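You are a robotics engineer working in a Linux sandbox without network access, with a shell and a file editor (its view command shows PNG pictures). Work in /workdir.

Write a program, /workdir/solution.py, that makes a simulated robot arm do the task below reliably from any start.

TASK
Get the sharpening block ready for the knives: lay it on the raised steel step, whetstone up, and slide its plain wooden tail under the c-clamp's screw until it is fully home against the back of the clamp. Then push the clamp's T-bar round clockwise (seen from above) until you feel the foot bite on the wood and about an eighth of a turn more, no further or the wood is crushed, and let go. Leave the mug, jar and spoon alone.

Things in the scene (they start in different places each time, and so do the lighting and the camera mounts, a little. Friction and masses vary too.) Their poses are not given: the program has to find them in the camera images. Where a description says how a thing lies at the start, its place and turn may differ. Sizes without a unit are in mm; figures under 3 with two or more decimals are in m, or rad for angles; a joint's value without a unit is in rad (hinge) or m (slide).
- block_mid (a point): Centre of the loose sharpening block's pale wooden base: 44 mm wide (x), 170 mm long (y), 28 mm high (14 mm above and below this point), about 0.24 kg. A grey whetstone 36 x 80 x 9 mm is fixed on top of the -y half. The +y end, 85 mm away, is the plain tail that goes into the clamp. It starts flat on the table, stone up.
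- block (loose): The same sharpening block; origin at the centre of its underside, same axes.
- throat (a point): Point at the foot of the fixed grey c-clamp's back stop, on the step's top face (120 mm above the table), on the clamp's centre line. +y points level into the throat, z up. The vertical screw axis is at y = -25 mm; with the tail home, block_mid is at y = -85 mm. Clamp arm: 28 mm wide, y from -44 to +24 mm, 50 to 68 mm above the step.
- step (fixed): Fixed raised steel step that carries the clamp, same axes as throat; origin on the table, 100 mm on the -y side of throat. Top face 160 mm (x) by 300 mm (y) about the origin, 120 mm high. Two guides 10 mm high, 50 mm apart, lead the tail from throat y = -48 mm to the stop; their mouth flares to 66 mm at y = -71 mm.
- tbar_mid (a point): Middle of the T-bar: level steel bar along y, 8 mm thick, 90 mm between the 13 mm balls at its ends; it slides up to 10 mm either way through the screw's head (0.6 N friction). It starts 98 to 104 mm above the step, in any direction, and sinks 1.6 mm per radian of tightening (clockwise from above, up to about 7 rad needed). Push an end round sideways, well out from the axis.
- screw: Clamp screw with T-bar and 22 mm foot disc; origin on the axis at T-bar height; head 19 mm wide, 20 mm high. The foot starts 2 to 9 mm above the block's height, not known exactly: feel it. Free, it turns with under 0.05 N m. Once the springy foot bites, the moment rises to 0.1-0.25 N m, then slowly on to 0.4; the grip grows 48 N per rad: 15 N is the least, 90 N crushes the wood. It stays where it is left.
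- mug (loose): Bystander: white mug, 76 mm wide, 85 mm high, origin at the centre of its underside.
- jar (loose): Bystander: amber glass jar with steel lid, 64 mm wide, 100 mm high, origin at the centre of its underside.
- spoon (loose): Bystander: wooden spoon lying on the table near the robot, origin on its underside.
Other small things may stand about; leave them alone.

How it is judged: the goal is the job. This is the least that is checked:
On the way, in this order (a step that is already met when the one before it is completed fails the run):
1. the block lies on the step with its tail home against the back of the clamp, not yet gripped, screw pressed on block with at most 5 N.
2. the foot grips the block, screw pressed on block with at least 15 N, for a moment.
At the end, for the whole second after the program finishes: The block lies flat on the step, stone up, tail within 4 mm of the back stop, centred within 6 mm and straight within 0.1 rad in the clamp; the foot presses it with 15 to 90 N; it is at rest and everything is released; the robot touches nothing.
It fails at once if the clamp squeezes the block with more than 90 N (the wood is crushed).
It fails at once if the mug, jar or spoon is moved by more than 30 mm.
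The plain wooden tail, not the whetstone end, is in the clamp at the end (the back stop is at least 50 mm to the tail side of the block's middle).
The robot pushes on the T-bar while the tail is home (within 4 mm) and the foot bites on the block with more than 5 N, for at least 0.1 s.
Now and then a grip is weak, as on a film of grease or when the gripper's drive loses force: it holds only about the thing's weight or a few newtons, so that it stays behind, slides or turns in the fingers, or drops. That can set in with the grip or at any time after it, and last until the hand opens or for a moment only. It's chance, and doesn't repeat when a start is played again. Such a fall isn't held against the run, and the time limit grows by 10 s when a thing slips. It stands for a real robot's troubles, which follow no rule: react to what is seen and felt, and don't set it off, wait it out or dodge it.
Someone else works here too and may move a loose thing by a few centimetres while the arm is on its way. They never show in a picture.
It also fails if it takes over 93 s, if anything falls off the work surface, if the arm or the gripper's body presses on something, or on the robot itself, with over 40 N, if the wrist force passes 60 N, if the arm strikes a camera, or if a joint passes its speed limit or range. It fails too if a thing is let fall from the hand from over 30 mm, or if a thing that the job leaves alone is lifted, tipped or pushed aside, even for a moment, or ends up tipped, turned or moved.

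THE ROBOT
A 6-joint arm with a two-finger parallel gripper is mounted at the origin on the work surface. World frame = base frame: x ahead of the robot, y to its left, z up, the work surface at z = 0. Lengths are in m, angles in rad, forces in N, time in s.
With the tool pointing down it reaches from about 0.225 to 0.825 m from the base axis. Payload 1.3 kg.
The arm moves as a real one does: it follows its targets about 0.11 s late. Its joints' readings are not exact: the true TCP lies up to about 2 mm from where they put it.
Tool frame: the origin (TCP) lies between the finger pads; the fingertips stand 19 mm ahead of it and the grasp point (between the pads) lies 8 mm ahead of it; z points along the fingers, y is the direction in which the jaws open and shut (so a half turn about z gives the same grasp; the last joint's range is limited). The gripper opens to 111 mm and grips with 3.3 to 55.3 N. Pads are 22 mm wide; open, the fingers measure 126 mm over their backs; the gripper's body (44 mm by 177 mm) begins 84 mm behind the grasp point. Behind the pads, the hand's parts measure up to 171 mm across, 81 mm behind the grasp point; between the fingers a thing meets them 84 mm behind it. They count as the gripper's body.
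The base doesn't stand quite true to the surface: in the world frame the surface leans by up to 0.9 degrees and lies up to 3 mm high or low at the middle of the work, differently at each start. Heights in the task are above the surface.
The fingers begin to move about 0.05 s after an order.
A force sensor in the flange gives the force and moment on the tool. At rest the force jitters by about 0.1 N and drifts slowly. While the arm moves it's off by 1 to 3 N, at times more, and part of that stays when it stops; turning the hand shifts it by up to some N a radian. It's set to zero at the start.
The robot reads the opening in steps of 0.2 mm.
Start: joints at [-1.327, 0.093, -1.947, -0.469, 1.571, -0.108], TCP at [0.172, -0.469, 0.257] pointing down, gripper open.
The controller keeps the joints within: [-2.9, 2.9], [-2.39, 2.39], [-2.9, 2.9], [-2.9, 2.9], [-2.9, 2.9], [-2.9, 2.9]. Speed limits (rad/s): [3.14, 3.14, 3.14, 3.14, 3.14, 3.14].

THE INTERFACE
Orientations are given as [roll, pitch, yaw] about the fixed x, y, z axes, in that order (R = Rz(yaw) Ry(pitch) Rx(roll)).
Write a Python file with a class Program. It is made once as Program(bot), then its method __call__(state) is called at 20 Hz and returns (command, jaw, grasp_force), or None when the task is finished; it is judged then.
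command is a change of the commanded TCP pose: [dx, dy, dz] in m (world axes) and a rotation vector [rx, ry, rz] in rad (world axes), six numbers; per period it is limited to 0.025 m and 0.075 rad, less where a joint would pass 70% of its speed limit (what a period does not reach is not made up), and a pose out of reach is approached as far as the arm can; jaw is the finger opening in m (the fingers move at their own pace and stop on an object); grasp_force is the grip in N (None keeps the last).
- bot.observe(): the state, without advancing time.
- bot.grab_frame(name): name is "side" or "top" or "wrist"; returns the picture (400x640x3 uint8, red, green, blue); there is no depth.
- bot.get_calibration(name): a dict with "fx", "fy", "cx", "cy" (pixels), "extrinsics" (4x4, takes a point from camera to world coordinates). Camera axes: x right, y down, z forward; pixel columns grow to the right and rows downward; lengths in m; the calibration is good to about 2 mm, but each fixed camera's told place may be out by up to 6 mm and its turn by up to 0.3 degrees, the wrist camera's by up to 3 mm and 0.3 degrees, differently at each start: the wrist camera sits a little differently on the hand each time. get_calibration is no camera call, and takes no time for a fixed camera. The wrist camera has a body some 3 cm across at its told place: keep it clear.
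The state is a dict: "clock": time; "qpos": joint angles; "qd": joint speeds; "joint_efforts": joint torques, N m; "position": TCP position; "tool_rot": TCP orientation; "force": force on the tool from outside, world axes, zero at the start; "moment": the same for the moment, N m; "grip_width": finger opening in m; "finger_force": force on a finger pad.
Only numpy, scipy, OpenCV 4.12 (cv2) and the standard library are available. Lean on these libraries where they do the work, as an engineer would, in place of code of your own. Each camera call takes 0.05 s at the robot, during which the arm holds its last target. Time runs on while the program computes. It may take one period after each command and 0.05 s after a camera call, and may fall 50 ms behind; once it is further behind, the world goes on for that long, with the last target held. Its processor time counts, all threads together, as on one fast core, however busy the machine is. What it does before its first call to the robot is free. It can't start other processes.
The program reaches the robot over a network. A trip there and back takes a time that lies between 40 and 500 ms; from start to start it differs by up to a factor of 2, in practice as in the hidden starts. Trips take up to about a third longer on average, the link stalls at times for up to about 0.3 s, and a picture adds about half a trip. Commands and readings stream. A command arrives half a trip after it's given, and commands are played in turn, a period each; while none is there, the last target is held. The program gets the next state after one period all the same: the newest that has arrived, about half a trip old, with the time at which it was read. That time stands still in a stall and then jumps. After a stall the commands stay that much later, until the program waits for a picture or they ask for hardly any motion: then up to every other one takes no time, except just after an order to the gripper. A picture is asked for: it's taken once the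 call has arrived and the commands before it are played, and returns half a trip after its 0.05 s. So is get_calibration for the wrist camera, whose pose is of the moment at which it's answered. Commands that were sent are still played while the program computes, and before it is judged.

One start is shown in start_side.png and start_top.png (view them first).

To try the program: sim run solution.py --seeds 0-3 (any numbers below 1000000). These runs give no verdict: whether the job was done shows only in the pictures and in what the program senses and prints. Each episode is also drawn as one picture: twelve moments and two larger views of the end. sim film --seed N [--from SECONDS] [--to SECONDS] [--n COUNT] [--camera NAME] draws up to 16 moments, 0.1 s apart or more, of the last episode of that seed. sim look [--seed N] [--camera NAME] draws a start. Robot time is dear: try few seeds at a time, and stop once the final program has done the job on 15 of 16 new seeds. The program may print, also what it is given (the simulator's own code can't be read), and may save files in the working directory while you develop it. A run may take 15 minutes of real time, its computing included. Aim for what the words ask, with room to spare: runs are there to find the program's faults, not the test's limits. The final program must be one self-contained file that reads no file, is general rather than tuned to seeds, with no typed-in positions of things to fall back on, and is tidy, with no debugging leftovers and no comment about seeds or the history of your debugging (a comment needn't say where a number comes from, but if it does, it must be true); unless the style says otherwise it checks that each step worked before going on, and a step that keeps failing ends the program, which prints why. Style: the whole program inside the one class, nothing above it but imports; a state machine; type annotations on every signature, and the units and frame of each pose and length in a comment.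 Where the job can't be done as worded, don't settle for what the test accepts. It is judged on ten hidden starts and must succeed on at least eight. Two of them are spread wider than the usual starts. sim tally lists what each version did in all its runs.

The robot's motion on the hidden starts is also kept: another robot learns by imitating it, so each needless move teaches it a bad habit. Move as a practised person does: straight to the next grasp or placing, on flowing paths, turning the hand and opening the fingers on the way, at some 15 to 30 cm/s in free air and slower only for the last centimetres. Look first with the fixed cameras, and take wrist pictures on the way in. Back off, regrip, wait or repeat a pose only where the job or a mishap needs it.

View /workdir/start_side.png

View /workdir/start_top.png

```bash
cd /workdir; ls -la; sim --help; sim run --help; sim look --help; sim film --help; nproc; python3 -V
```

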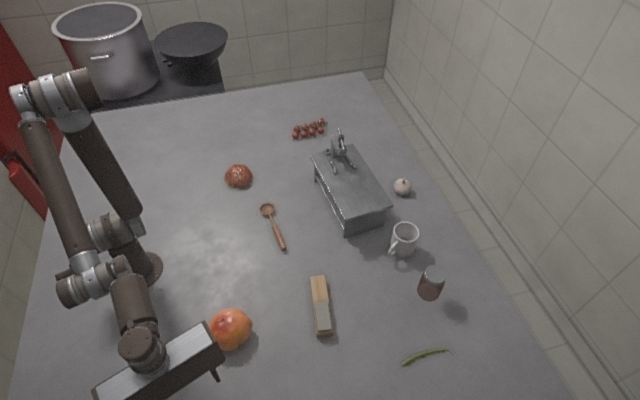

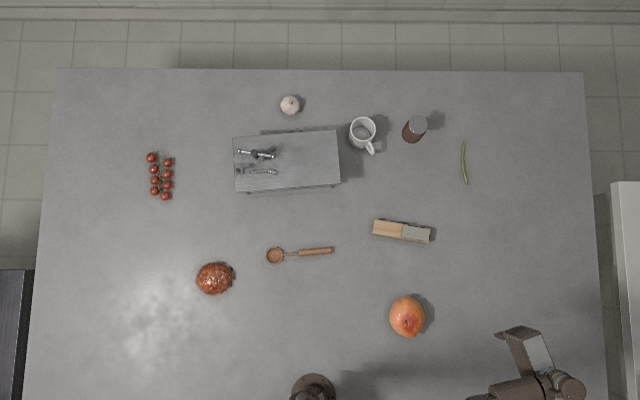

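```text
total 620
drwxr-xr-x  3 agent agent   4096 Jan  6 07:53 .
drwxr-xr-x 23 root  root    4096 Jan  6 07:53 ..
drwxr-xr-x  2 agent agent   4096 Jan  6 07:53 pics
-rw-r--r--  1 agent agent 311928 Jan  1  1970 start_side.png
-rw-r--r--  1 agent agent 305690 Jan  1  1970 start_top.png
usage: sim [-h] {run,look,film,tally} ...

positional arguments:
  {run,look,film,tally}

options:
  -h, --help            show this help message and exit
usage: sim run [-h] [--seeds SEEDS] [--film] program

positional arguments:
  program

options:
  -h, --help     show this help message and exit
  --seeds SEEDS
  --film
usage: sim look [-h] [--seed SEED] [--camera CAMERA]

options:
  -h, --help       show this help message and exit
  --seed SEED
  --camera CAMERA
usage: sim film [-h] [--seed SEED] [--from START] [--to STOP] [--n N]
                [--camera CAMERA]

options:
  -h, --help       show this help message and exit
  --seed SEED
  --from START
  --to STOP
  --n N
  --camera CAMERA
4
Python 3.13.15
```

```bash
cd /workdir; for s in 0 1 2 3; do sim look --seed $s; done; sim look --seed 0 --camera wrist; ls pics; sim tally; python3 -c "import cv2,scipy,numpy;print(cv2.__version__,scipy.__version__,numpy.__version__)"; pip list 2>/dev/null
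```

```text
picture: /workdir/pics/look_1.png
picture: /workdir/pics/look_2.png
picture: /workdir/pics/look_3.png
picture: /workdir/pics/look_4.png
picture: /workdir/pics/look_5.png
look_1.png
look_2.png
look_3.png
look_4.png
look_5.png
no runs yet
4.12.0 1.16.1 2.3.5
```

View /workdir/pics/look_1.png

View /workdir/pics/look_2.png

View /workdir/pics/look_3.png

View /workdir/pics/look_5.png

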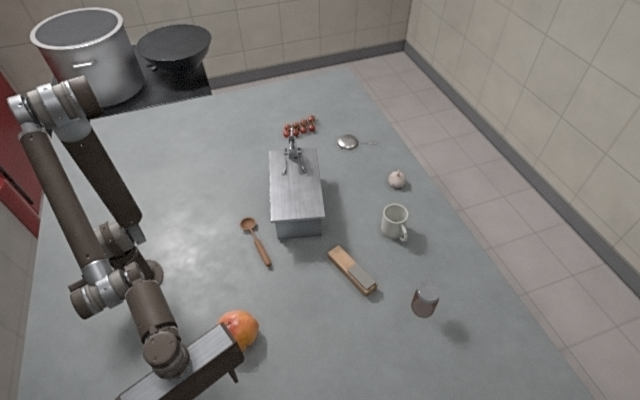

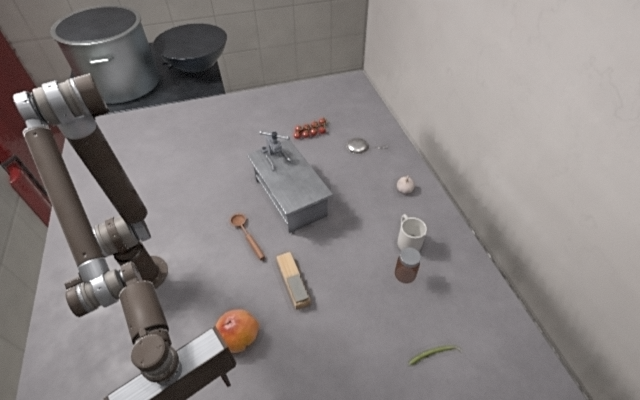

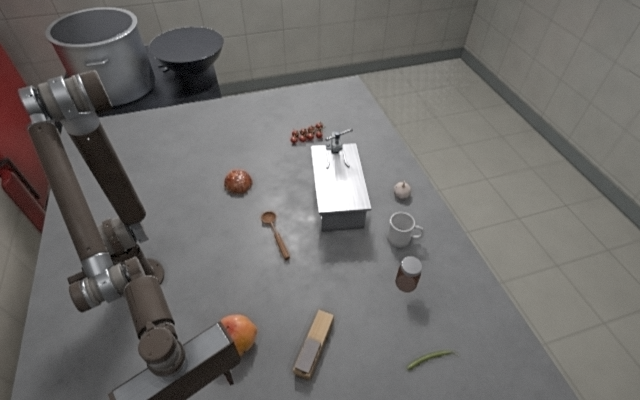

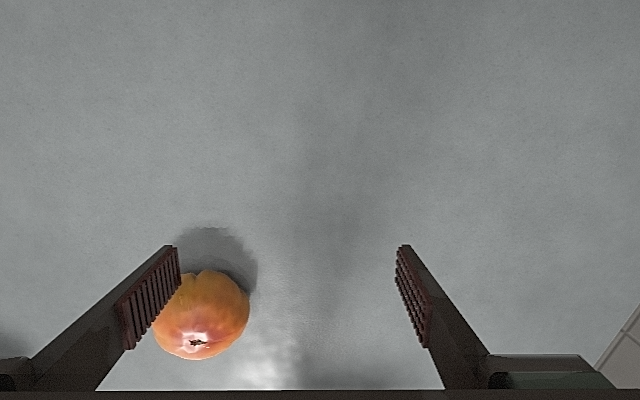

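```bash
mkdir -p /workdir/dev/data; cd /workdir; cat > dev/cap.py <<'E'
import numpy as np, pickle, time, os
class Program:
    def __init__(s, bot):
        s.bot=bot
    def __call__(s, st):
        d={'state':st}
        for n in ('top','side','wrist'):
            d[n]=(s.bot.grab_frame(n), s.bot.get_calibration(n))
            print(n, s.bot.observe()['clock'])
        k=len([f for f in os.listdir('/workdir/dev/data') if f.startswith('cap')])
        pickle.dump(d,open('/workdir/dev/data/cap_%d.pkl'%time.time_ns(),'wb'))
        np.set_printoptions(precision=4,suppress=True)
        print(st)
        for n in ('top','side','wrist'): print(n,d[n][1])
        return None
E
time sim run dev/cap.py --seeds 0-1; ls dev/data pics
```

```text
seed 0: ran (2.07 s)
  peaks (forces smoothed over 0.04 s; joint_speed as a share of its limit): {'wrist_N': 0.57, 'joint_speed': 0.01}
  printed:
    top 0.1583
    side 0.3667
    wrist 0.7083
    {'clock': 0.0, 'qpos': array([-1.3256,  0.1044, -1.9483, -0.4588,  1.5735, -0.1076]), 'qd': array([ 0.0026, -0.0137,  0.0251, -0.0344,  0.0042, -0.0006]), 'joint_efforts': array([ -0.0272, -10.6523,  11.5333,  -1.8654,  -0.0014,   0.0031]), 'position': array([ 0.1728, -0.4671,  0.2497]), 'tool_rot': array([-3.1365,  0.0226, -1.2179]), 'force': array([0., 0., 0.]), 'moment': array([-0.0001, -0.0011,  0.0006]), 'finger_force': 0.0, 'grip_width': 0.1111}
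    top {'fx': 433.22735621159916, 'fy': 433.22735621159916, 'cx': 315.5893840445424, 'cy': 198.8320939163473, 'extrinsics': array([[ 0.011 , -0.9904,  0.138 ,  0.4018],
           [-0.9999, -0.0098,  0.0096, -0.0259],
           [-0.0082, -0.1381, -0.9904,  1.3318],
           [ 0.    ,  0.    ,  0.    ,  1.    ]])}
    side {'fx': 396.84083934953793, 'fy': 396.84083934953793, 'cx': 325.3567548556575, 'cy': 198.07666551537594, 'extrinsics': array([[ 0.9402, -0.2652,  0.2137,  0.3195],
           [-0.3403, -0.7055,  0.6217, -0.7373],
           [-0.0141, -0.6573, -0.7535,  1.0221],
           [ 0.    ,  0.    ,  0.    ,  1.    ]])}
    wrist {'fx': 349.6606371426534, 'fy': 349.6606371426534, 'cx': 320.8429171255247, 'cy': 199.51325544938763, 'extrinsics': array([[-0.9385, -0.3293, -0.1034,  0.1841],
           [-0.3452,  0.8922,  0.2914, -0.5551],
           [-0.0037,  0.3092, -0.951 ,  0.394 ],
           [ 0.    ,  0.    ,  0.    ,  1.    ]])}
seed 1: ran (2.1 s)
  peaks (forces smoothed over 0.04 s; joint_speed as a share of its limit): {'wrist_N': 0.6, 'joint_speed': 0.01}
  printed:
    top 0.175
    side 0.4
    wrist 0.7417
    {'clock': 0.0, 'qpos': array([-1.3309,  0.1044, -1.9483, -0.4588,  1.5651, -0.1076]), 'qd': array([ 0.0029, -0.0122,  0.0267, -0.0336,  0.0154,  0.0014]), 'joint_efforts': array([  0.138 , -10.7091,  11.4905,  -1.8534,   0.0111,   0.0071]), 'position': array([ 0.1687, -0.4685,  0.2496]), 'tool_rot': array([ 3.1384,  0.0236, -1.2233]), 'force': array([0., 0., 0.]), 'moment': array([0.0124, 0.0083, 0.0047]), 'finger_force': 0.0, 'grip_width': 0.1111}
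    top {'fx': 433.22735621159916, 'fy': 433.22735621159916, 'cx': 315.5893840445424, 'cy': 198.8320939163473, 'extrinsics': array([[ 0.0145, -0.9914,  0.1303,  0.4171],
           [-0.9996, -0.0178, -0.0238,  0.007 ],
           [ 0.0259, -0.1299, -0.9912,  1.3129],
           [ 0.    ,  0.    ,  0.    ,  1.    ]])}
    side {'fx': 396.84083934953793, 'fy': 396.84083934953793, 'cx': 325.3567548556575, 'cy': 198.07666551537594, 'extrinsics': array([[ 0.9555, -0.2337,  0.18  ,  0.3484],
           [-0.2945, -0.7199,  0.6285, -0.7305],
           [-0.0173, -0.6535, -0.7567,  1.0244],
           [ 0.    ,  0.    ,  0.    ,  1.    ]])}
    wrist {'fx': 349.6606371426534, 'fy': 349.6606371426534, 'cx': 320.8429171255247, 'cy': 199.51325544938763, 'extrinsics': array([[-0.9403, -0.3222, -0.1097,  0.1807],
           [-0.3403,  0.8946,  0.2896, -0.5562],
           [ 0.0048,  0.3096, -0.9508,  0.3943],
           [ 0.    ,  0.    ,  0.    ,  1.    ]])}
2 run
dev/data:
cap_1799222095327361877.pkl
cap_1799222095425938827.pkl

pics:
look_1.png
look_2.png
look_3.png
look_4.png
look_5.png

real	0m3.253s
user	0m0.030s
sys	0m0.000s
```

```bash
cd /workdir; rm dev/data/cap_*; for s in $(seq 0 19); do sim run dev/cap.py --seeds $s | grep -E "^    (top|side|wrist) 0" | tr '\n' ' '; echo; mv dev/data/cap_1*.pkl dev/data/s$s.pkl; done
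cat > dev/mont.py <<'E'
import pickle,numpy as np,cv2
for cam in ('top','side'):
  for part in (0,1):
    ims=[pickle.load(open(f'dev/data/s{s}.pkl','rb'))[cam][0] for s in range(part*10,part*10+9)]
    m=np.vstack([np.hstack(ims[i*3:i*3+3]) for i in range(3)])
    cv2.imwrite(f'dev/m_{cam}{part}.png',m[...,::-1])
E
python3 dev/mont.py
```

View /workdir/dev/m_top0.png

View /workdir/dev/m_top1.png

View /workdir/dev/m_side1.png

```text
    top 0.1583     side 0.3667     wrist 0.7083 
    top 0.175     side 0.4     wrist 0.7417 
    top 0.1667     side 0.3833     wrist 0.7333 
    top 0.1333     side 0.3     wrist 0.5667 
    top 0.1417     side 0.325     wrist 0.6167 
    top 0.1167     side 0.2667     wrist 0.4833 
    top 0.125     side 0.2917     wrist 0.5417 
    top 0.15     side 0.3417     wrist 0.625 
    top 0.15     side 0.35     wrist 0.6417 
    top 0.125     side 0.2917     wrist 0.5417 
    top 0.1167     side 0.2667     wrist 0.4833 
    top 0.1417     side 0.325     wrist 0.6083 
    top 0.15     side 0.3417     wrist 0.6417 
    top 0.175     side 0.4     wrist 0.7417 
    top 0.1417     side 0.3417     wrist 0.6417 
    top 0.1333     side 0.3083     wrist 0.5667 
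    top 0.1333     side 0.3     wrist 0.55 
    top 0.125     side 0.2833     wrist 0.5083 
    top 0.1583     side 0.3583     wrist 0.675 
    top 0.1417     side 0.3167     wrist 0.575
```

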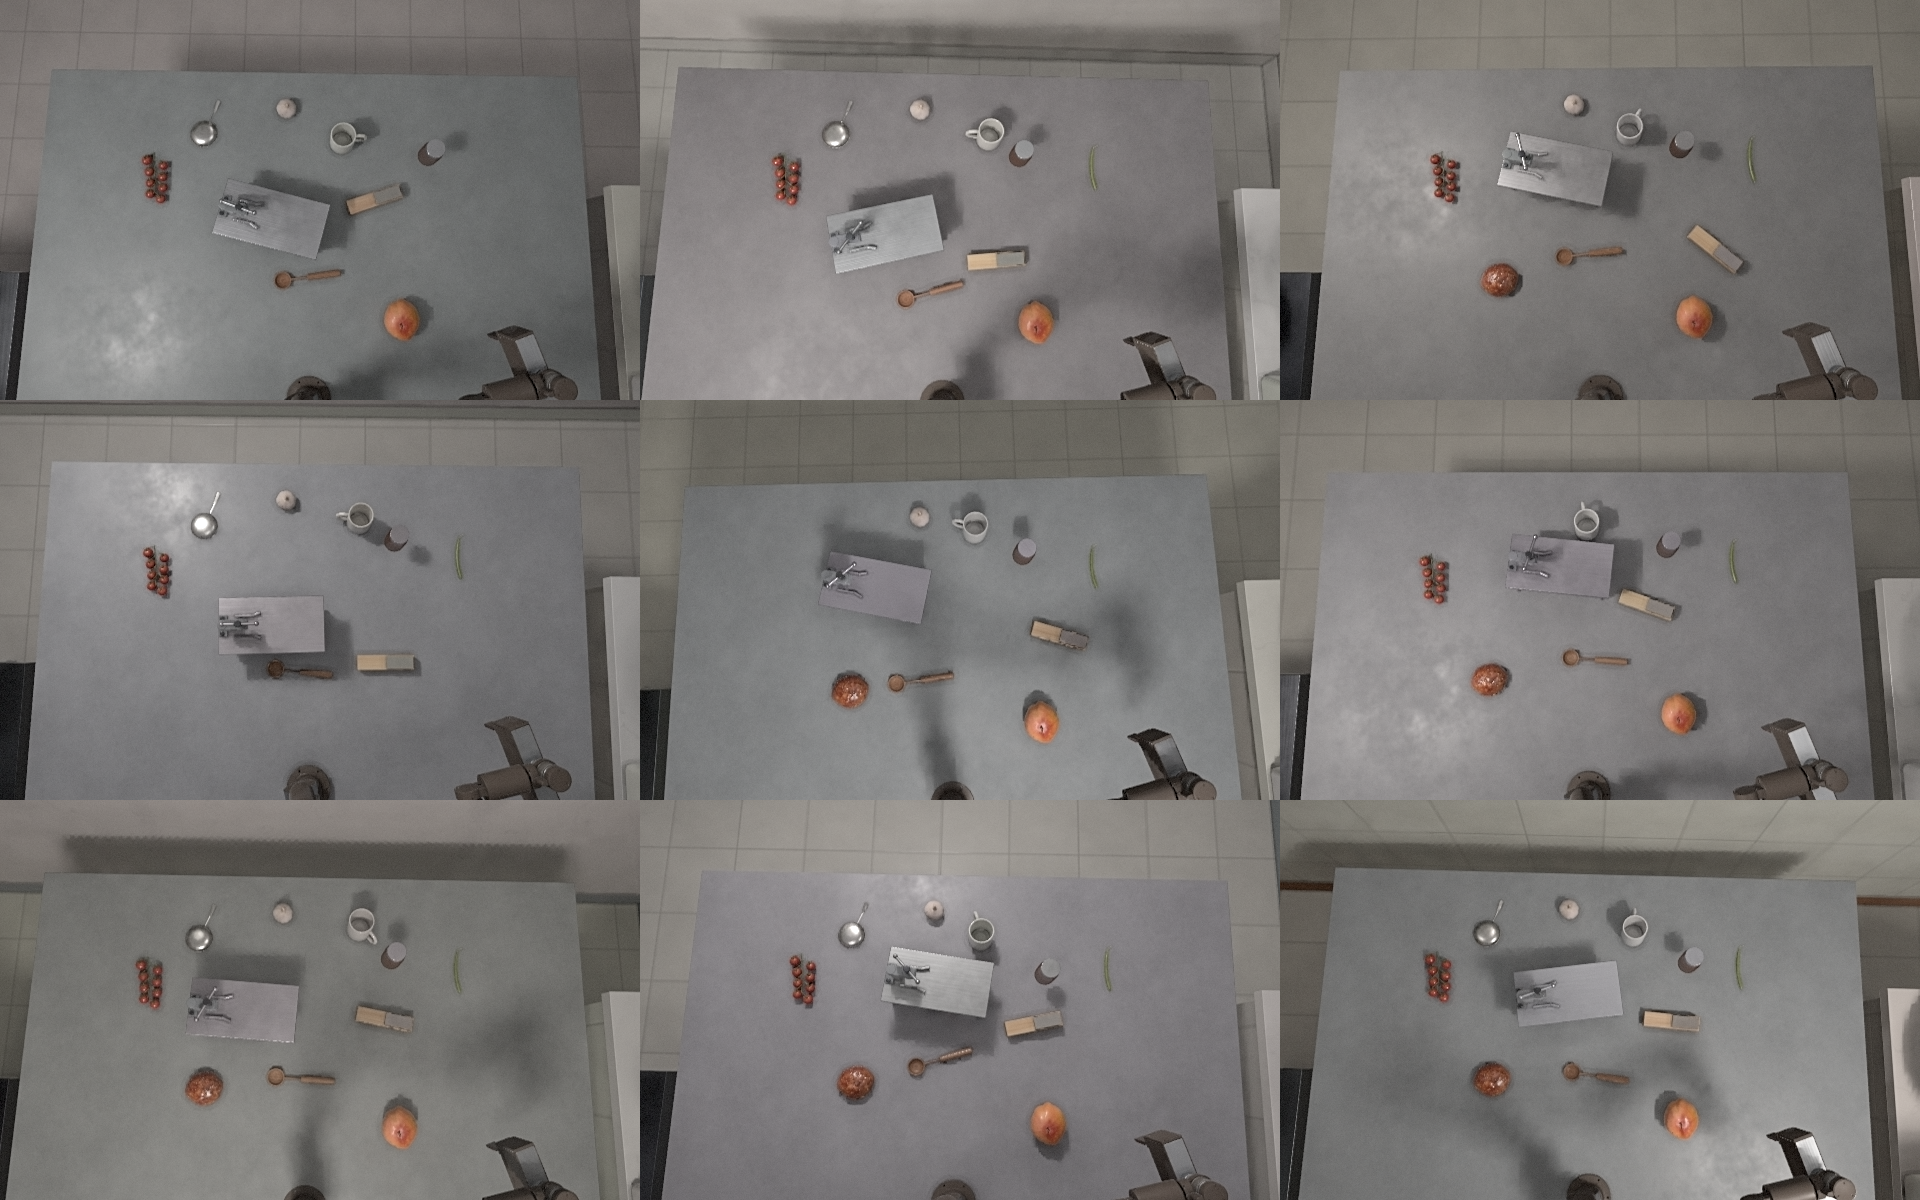

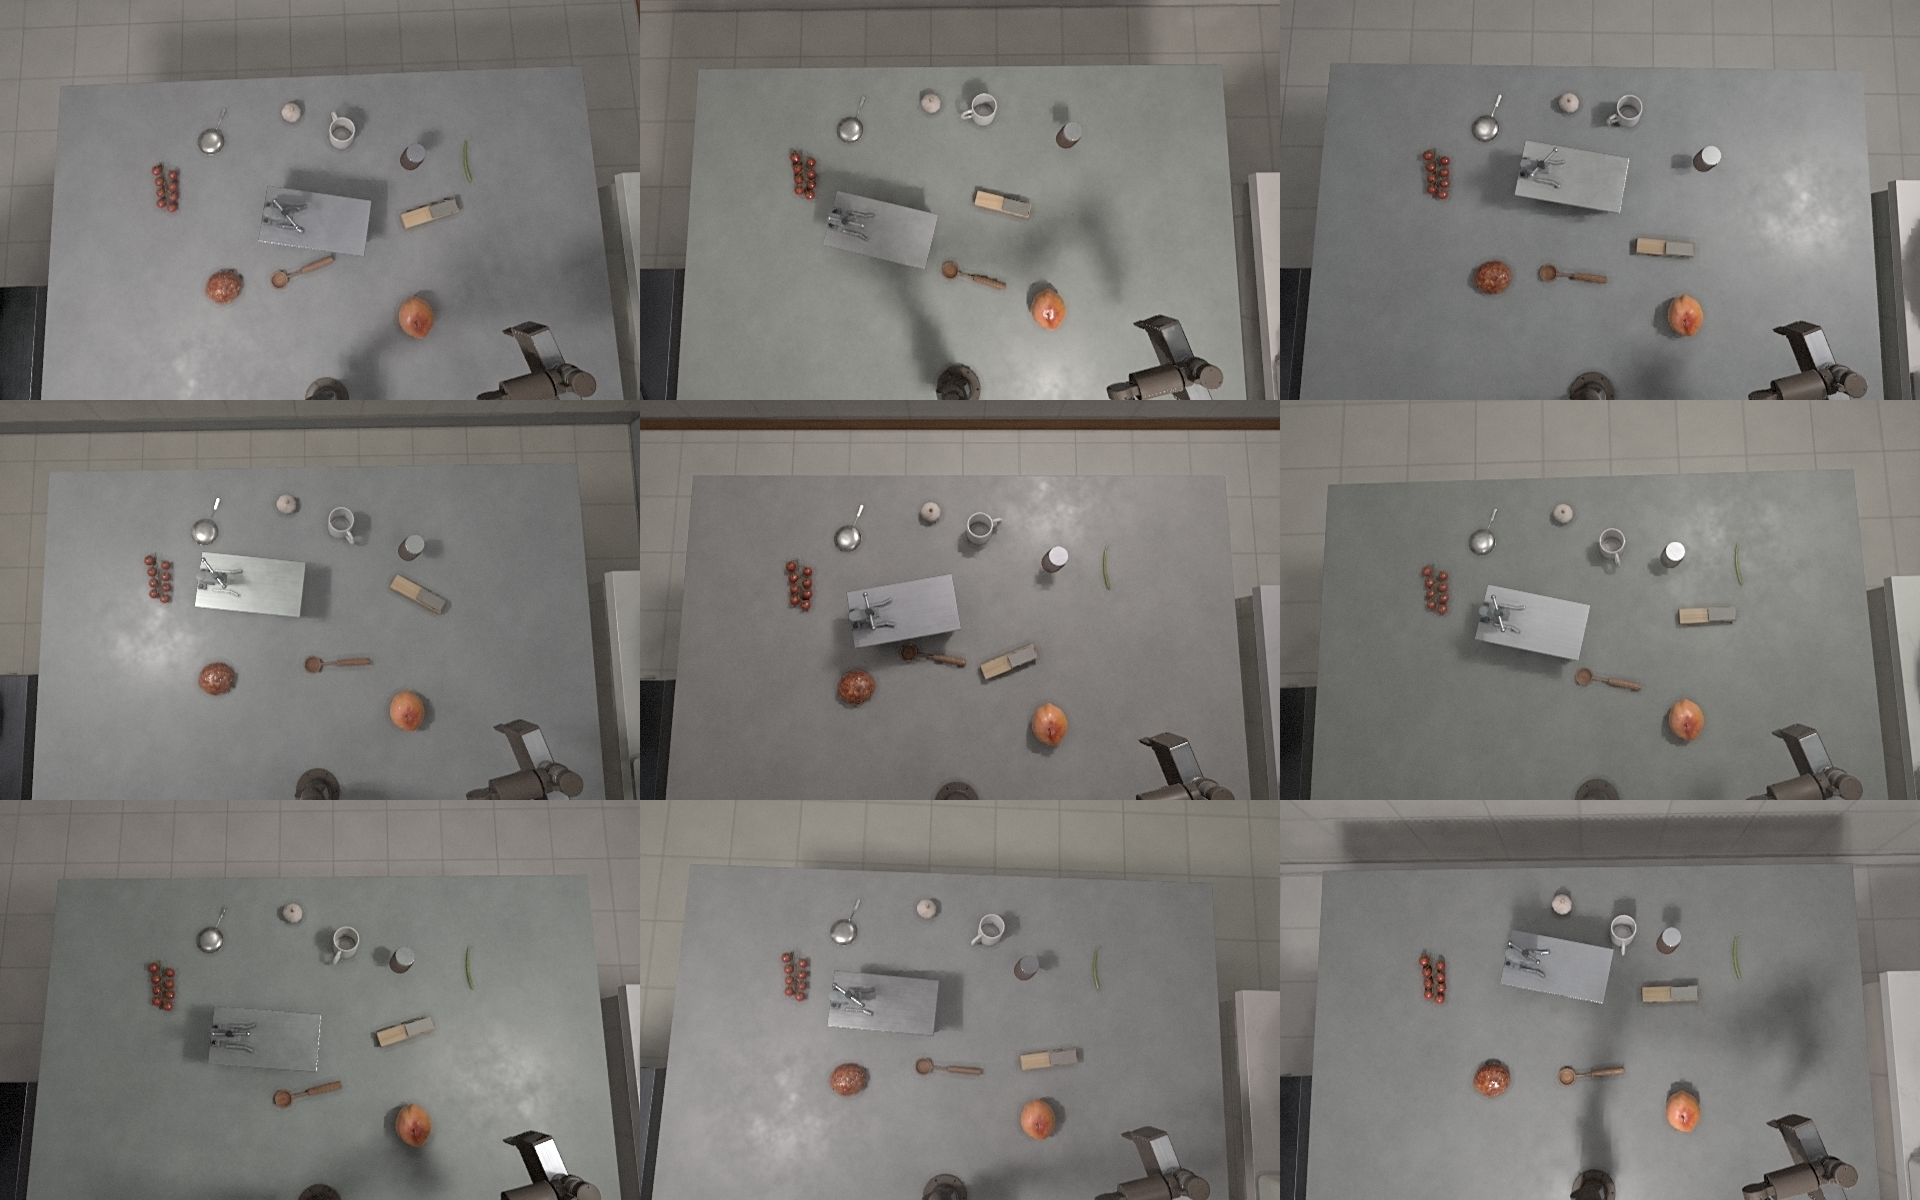

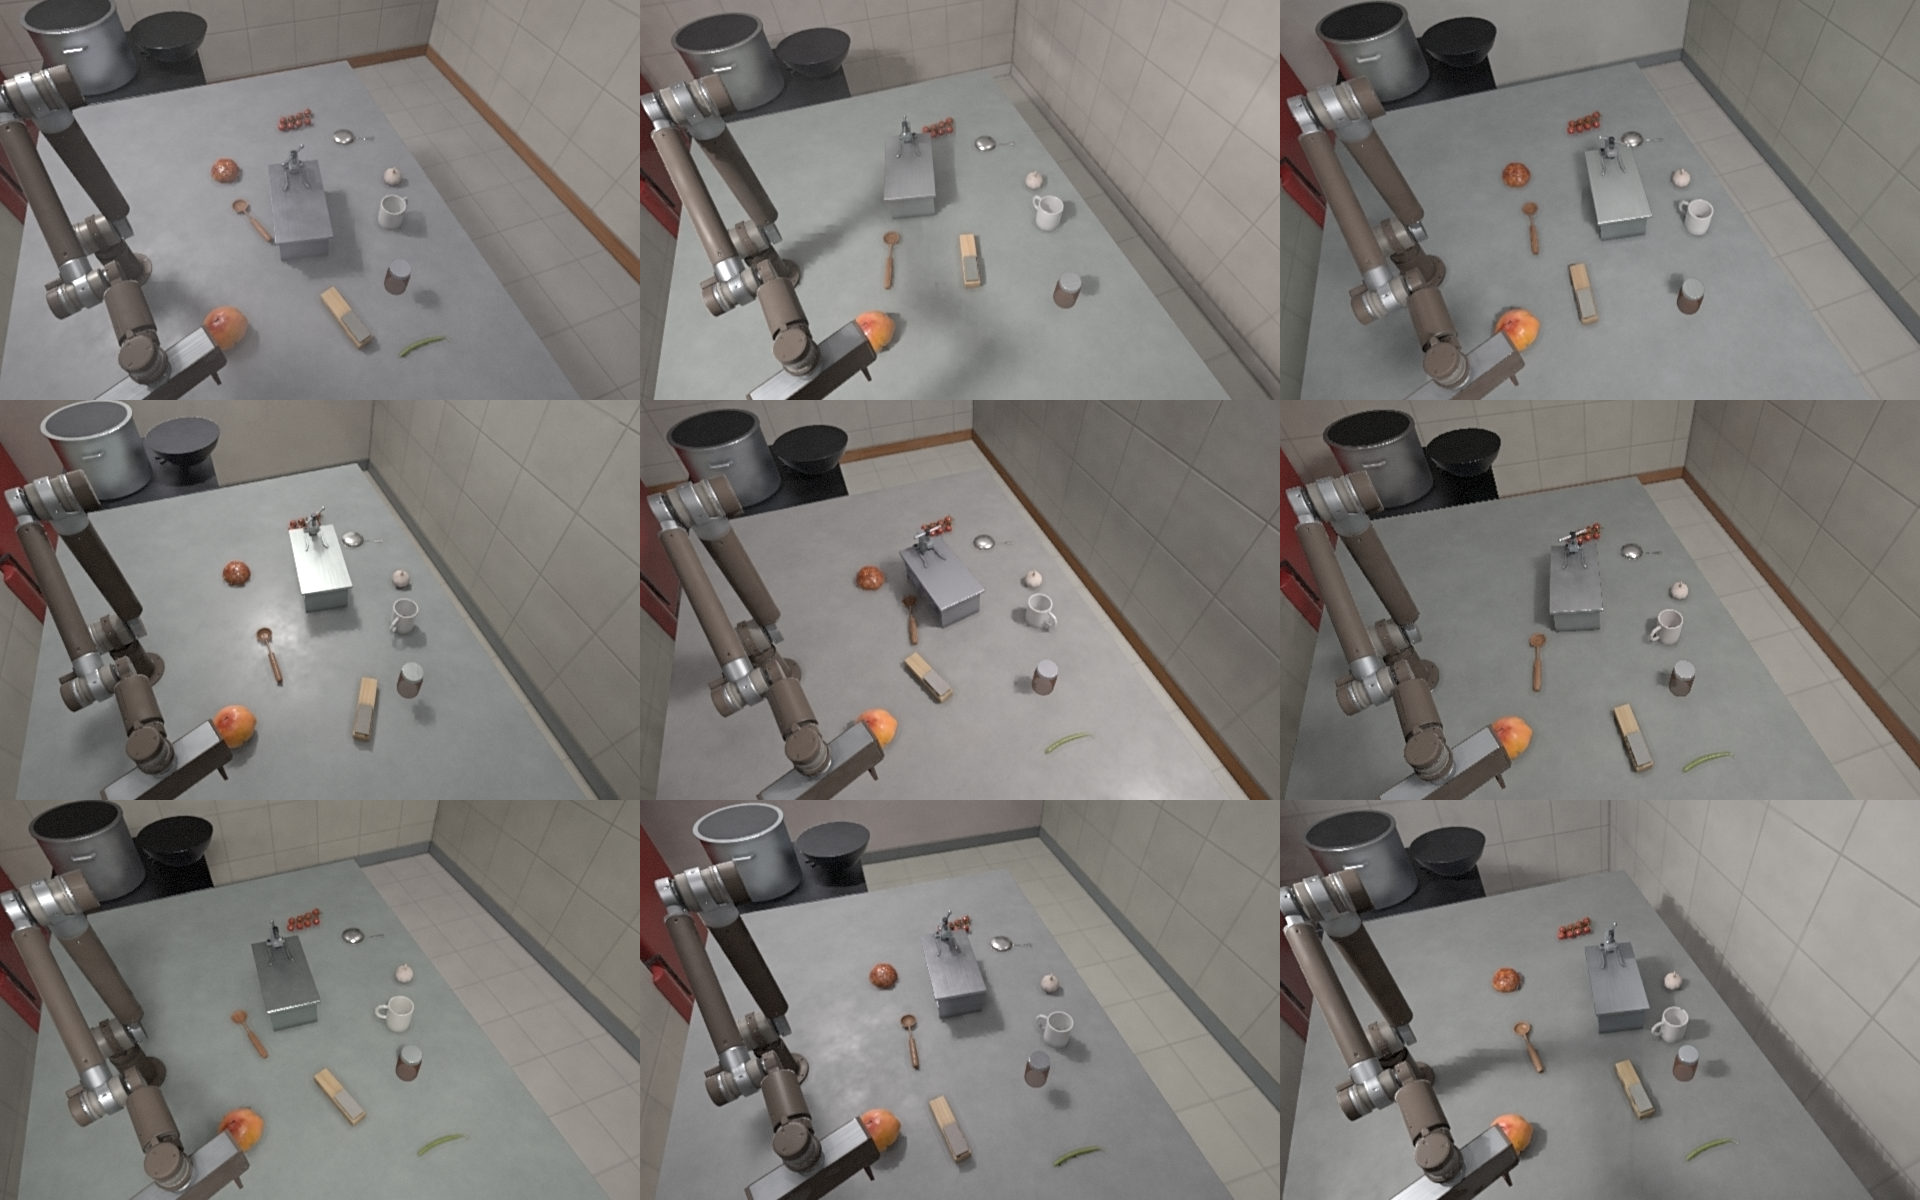

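```bash
cd /workdir; cat > dev/coarse.py <<'E'
import pickle,numpy as np,cv2,time
cv2.setNumThreads(1)
def project(cal,P):
    E=cal['extrinsics']; c=(P-E[:3,3])@E[:3,:3]
    return np.stack([cal['fx']*c[...,0]/c[...,2]+cal['cx'],cal['fy']*c[...,1]/c[...,2]+cal['cy']],-1)
def rect(img,cal,z,org,res,n):
    q=np.float32([[0,0],[n,0],[n,n],[0,n]])
    P=np.c_[org+q*res,np.full(4,z)]
    H=cv2.getPerspectiveTransform(q,np.float32(project(cal,P)))
    return cv2.warpPerspective(img,H,(n,n),flags=cv2.INTER_CUBIC|cv2.WARP_INVERSE_MAP,borderMode=cv2.BORDER_REPLICATE)
if __name__=='__main__':
    out=[]
    for s in (0,4,11,16):
        d=pickle.load(open(f'dev/data/s{s}.pkl','rb'))
        out.append(np.vstack([rect(*d[c],0.12,np.array([0.3,-0.35]),0.0013,480)[::-1] for c in ('top','side')]))
    cv2.imwrite('dev/t.png',np.hstack(out)[...,::-1])
E
python3 dev/coarse.py
```

View /workdir/dev/t.png

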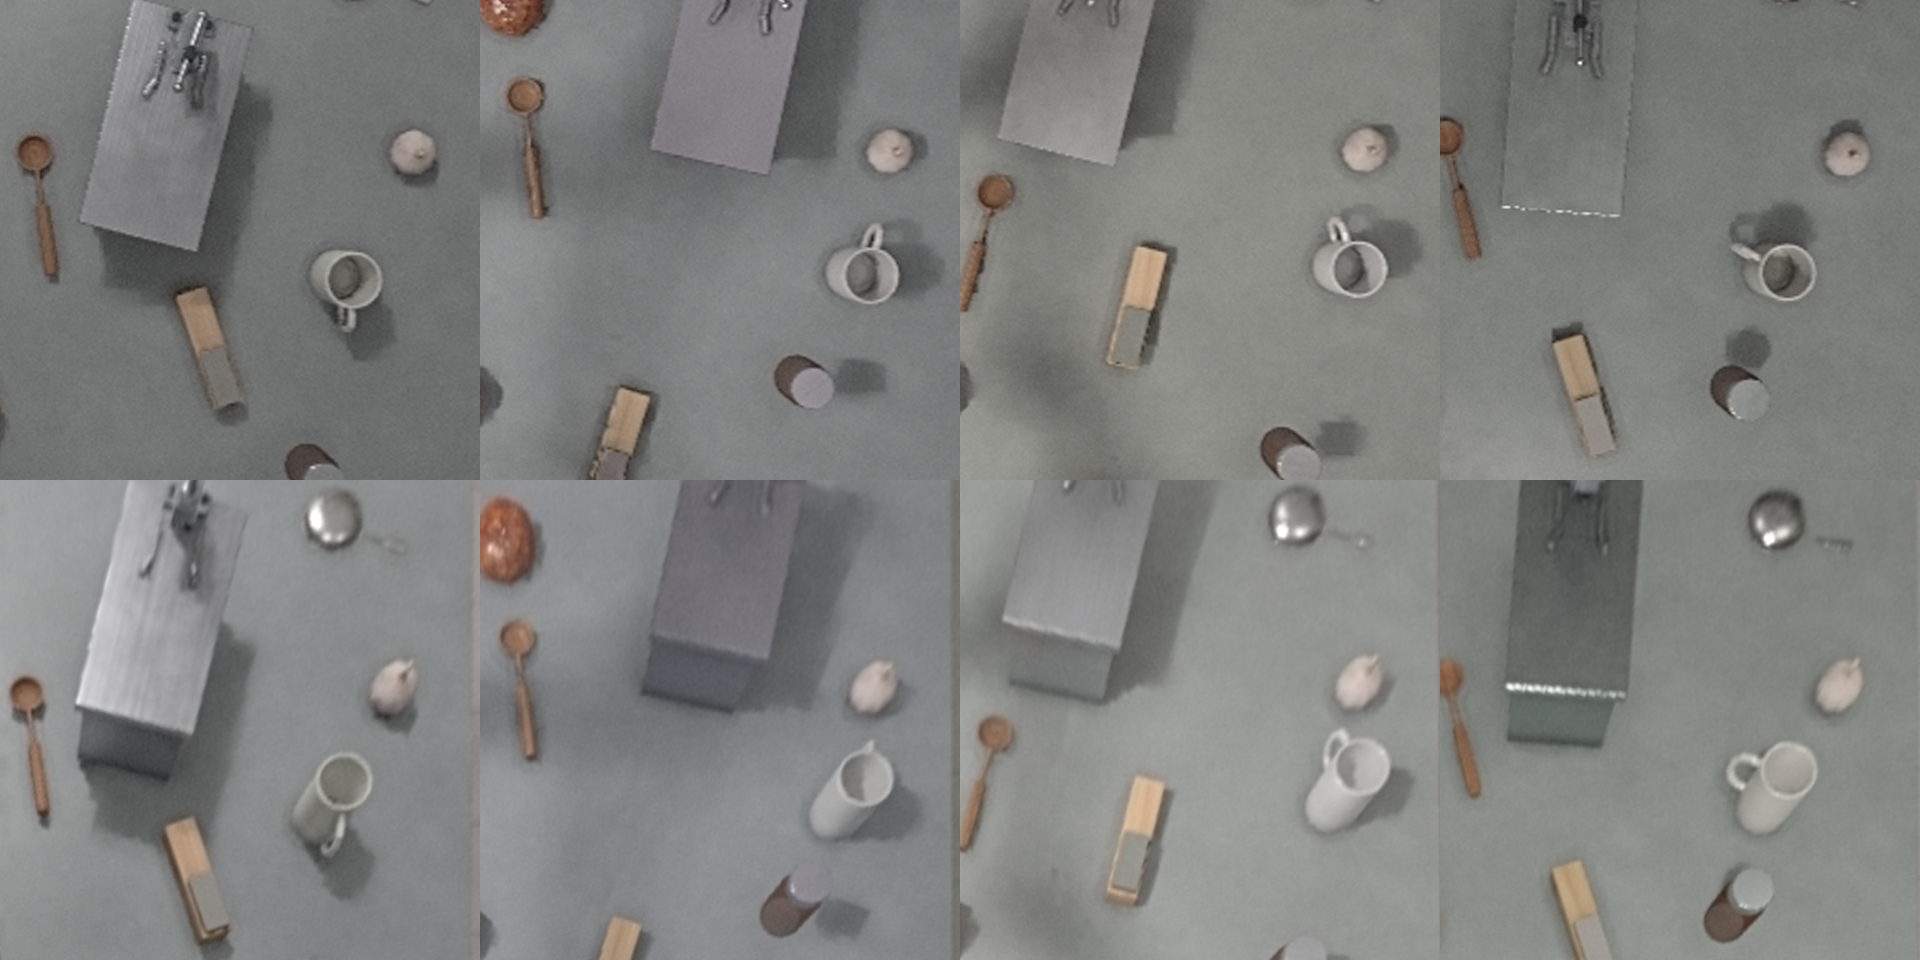

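```bash
cd /workdir; cat > dev/coarse2.py <<'E'
import pickle,numpy as np,cv2,time,sys
sys.path.insert(0,'dev')
from coarse import project
cv2.setNumThreads(1)
def rot2(a): return np.array([[np.cos(a),-np.sin(a)],[np.sin(a),np.cos(a)]])
def plan(img,cal,c,yaw,res,n):
    q=np.float32([[0,0],[n,0],[n,n],[0,n]])
    P=np.c_[c[:2]+((q-n/2)*res)@rot2(yaw).T,np.full(4,c[2])]
    H=cv2.getPerspectiveTransform(q,np.float32(project(cal,P)))
    return cv2.warpPerspective(img,H,(n,n),flags=cv2.INTER_LINEAR|cv2.WARP_INVERSE_MAP,borderMode=cv2.BORDER_REPLICATE)
def find_step(views):
    res,n=0.00333,300; c=np.array([0.55,0.05,0.12]); hw,hl=24,45
    grey=[(np.log(cv2.cvtColor(i,cv2.COLOR_RGB2GRAY).astype(np.float32)+10),cal) for i,cal in views]
    best=[]
    for a in np.radians(np.arange(0,90,2.)):
        ex=ey=0
        for g,cal in grey:
            p=plan(g,cal,c,a,res,n)
            gx=np.abs(cv2.blur(cv2.Sobel(p,cv2.CV_32F,1,0),(1,5)));gy=np.abs(cv2.blur(cv2.Sobel(p,cv2.CV_32F,0,1),(5,1)))
            ex=ex+np.minimum(gx,.4)-np.minimum(gy,.4); 
        ex=cv2.GaussianBlur(ex,(3,3),0)
        for q,(w,l) in enumerate(((hw,hl),(hl,hw))):
            v=np.sqrt(np.maximum(cv2.blur(ex,(1,2*l)),0)); h=np.sqrt(np.maximum(-cv2.blur(ex,(2*w,1)),0))
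            sc=v[l:-l,:-2*w]+v[l:-l,2*w:]+h[:-2*l,w:-w]+h[2*l:,w:-w]
            _,m,_,loc=cv2.minMaxLoc(sc)
            best.append((m,*(c[:2]+rot2(a)@((np.array(loc)+(w,l)-n/2)*res)),a+q*np.pi/2))
    best.sort(reverse=True)
    b=best[0]; sec=[x for x in best if np.hypot(x[1]-b[1],x[2]-b[2])>.03 or abs(np.sin(x[3]-b[3]))>.2][0]
    return b,sec
if __name__=='__main__':
  for s in range(20):
    d=pickle.load(open(f'dev/data/s{s}.pkl','rb'))
    t=time.time();b,sec=find_step([d['top'],d['side']]);t=time.time()-t
    print(s,np.round(b,3),np.round(sec,3),round(t,3))
  for s in range(20):
    d=pickle.load(open(f'dev/data/s{s}.pkl','rb'))
    im=d['top'][0].astype(float)
    hsv=cv2.cvtColor(d['top'][0],cv2.COLOR_RGB2HSV)
    m=((hsv[...,1]>60)&(hsv[...,0]<30)&(hsv[...,2]>70)).astype(np.uint8)
    m=cv2.erode(m,np.ones((3,3)))
    n,lab,st,ce=cv2.connectedComponentsWithStats(m)
    print(s,[(tuple(ce[i].astype(int).tolist()),int(st[i,4]),np.median(hsv[lab==i],0).astype(int).tolist()) for i in range(1,n) if st[i,4]>60 and 250<ce[i,0]<480 and 150<ce[i,1]<330])
E
python3 dev/coarse2.py
```

```text
0 [2.545 0.514 0.111 2.897] [1.677 0.566 0.094 2.793] 0.152
1 [2.235 0.477 0.167 0.209] [1.459 0.484 0.103 0.105] 0.153
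2 [2.698 0.652 0.13  2.932] [1.704 0.706 0.047 1.361] 0.164
3 [2.712 0.475 0.104 0.035] [1.453 0.47  0.028 3.002] 0.164
4 [2.679 0.627 0.204 2.932] [1.484 0.541 0.154 1.361] 0.156
5 [2.386 0.662 0.081 3.002] [ 1.527  0.683 -0.155  1.466] 0.161
6 [2.485 0.556 0.183 3.072] [1.5   0.641 0.168 2.897] 0.162
7 [2.504 0.622 0.06  3.002] [1.656 0.542 0.004 1.396] 0.16
8 [2.537 0.584 0.068 0.14 ] [ 1.576  0.522 -0.011  1.71 ] 0.157
9 [2.128 0.666 0.016 0.14 ] [1.444 0.615 0.006 0.279] 0.137
10 [2.508 0.515 0.022 2.967] [ 1.478  0.497 -0.041  1.361] 0.143
11 [2.38  0.462 0.22  2.897] [1.491 0.509 0.207 2.758] 0.152
12 [2.501 0.618 0.069 2.967] [1.859 0.588 0.075 3.107] 0.151
13 [2.381 0.606 0.183 3.002] [1.512 0.597 0.107 0.   ] 0.137
14 [2.335 0.548 0.155 0.175] [1.459 0.511 0.138 0.349] 0.127
15 [2.457 0.524 0.166 2.897] [1.576 0.476 0.175 3.037] 0.129
16 [2.418 0.473 0.145 3.072] [1.432 0.448 0.153 0.14 ] 0.126
17 [2.323 0.55  0.194 3.072] [ 1.735  0.49  -0.038  1.536] 0.128
18 [2.712 0.656 0.099 2.932] [ 1.509  0.213 -0.128  1.606] 0.132
19 [2.378 0.579 0.044 2.932] [ 1.539  0.634 -0.04   1.326] 0.131
0 [((360, 203), 238, [14, 76, 152]), ((323, 274), 123, [11, 90, 116]), ((283, 279), 133, [11, 104, 112]), ((401, 319), 1039, [10, 138, 146])]
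1 [((341, 261), 240, [16, 73, 206]), ((305, 287), 141, [11, 85, 153]), ((265, 298), 172, [10, 103, 146]), ((395, 322), 1067, [10, 135, 164])]
2 [((423, 240), 330, [15, 80, 170]), ((325, 251), 156, [12, 98, 120]), ((284, 256), 161, [11, 113, 118]), ((413, 316), 1129, [10, 138, 150])]
3 [((371, 261), 212, [16, 72, 169]), ((318, 273), 71, [12, 84, 90])]
4 [((406, 231), 242, [15, 76, 161]), ((296, 277), 101, [11, 78, 125]), ((256, 283), 146, [11, 102, 128]), ((401, 321), 985, [10, 130, 186])]
5 [((353, 199), 186, [16, 70, 179]), ((291, 257), 139, [12, 94, 129]), ((331, 260), 117, [12, 82, 135]), ((398, 313), 1005, [10, 137, 168])]
6 [((370, 215), 235, [15, 73, 147]), ((275, 276), 170, [12, 94, 130]), ((317, 279), 125, [12, 79, 124]), ((399, 327), 1055, [10, 125, 170])]
7 [((379, 225), 240, [15, 79, 177]), ((276, 267), 124, [11, 94, 115]), ((408, 323), 1063, [10, 136, 158])]
8 [((378, 219), 230, [14, 75, 191]), ((291, 271), 135, [11, 107, 110]), ((332, 277), 120, [11, 91, 104]), ((400, 318), 994, [10, 132, 185])]
9 [((342, 218), 267, [14, 78, 163]), ((324, 261), 130, [12, 88, 118]), ((284, 267), 152, [12, 105, 116]), ((404, 324), 1089, [10, 139, 155])]
10 [((416, 216), 242, [16, 75, 181]), ((316, 264), 90, [11, 79, 142]), ((279, 279), 147, [11, 90, 137]), ((415, 317), 1024, [10, 129, 146])]
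11 [((349, 200), 277, [15, 77, 197]), ((309, 269), 155, [12, 109, 115]), ((349, 281), 126, [12, 94, 129]), ((408, 308), 932, [10, 132, 187])]
12 [((371, 246), 230, [15, 72, 164]), ((266, 272), 140, [11, 109, 106]), ((310, 277), 129, [11, 94, 113]), ((405, 315), 1029, [10, 134, 168])]
13 [((405, 187), 248, [16, 75, 162]), ((312, 264), 141, [11, 93, 108]), ((353, 261), 89, [11, 82, 116]), ((406, 310), 999, [10, 130, 154])]
14 [((308, 259), 100, [11, 84, 113]), ((356, 266), 238, [16, 74, 162]), ((409, 324), 1097, [10, 133, 158])]
15 [((410, 216), 89, [16, 66, 170]), ((303, 276), 139, [11, 89, 113]), ((344, 284), 105, [12, 78, 124]), ((405, 319), 1046, [10, 125, 162])]
16 [((392, 234), 230, [16, 73, 163]), ((324, 287), 144, [11, 101, 114]), ((282, 298), 159, [11, 116, 109]), ((413, 324), 1043, [10, 137, 134])]
17 [((395, 260), 209, [15, 71, 171]), ((282, 266), 122, [11, 82, 124]), ((324, 269), 90, [11, 72, 129]), ((397, 319), 1006, [10, 128, 164])]
18 [((375, 193), 184, [17, 70, 159]), ((286, 275), 165, [12, 96, 148]), ((326, 271), 115, [12, 78, 129]), ((402, 311), 1018, [10, 128, 198])]
19 [((384, 199), 205, [14, 74, 167]), ((331, 271), 116, [11, 82, 130]), ((291, 281), 136, [11, 97, 117]), ((398, 321), 999, [9, 132, 143])]
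```

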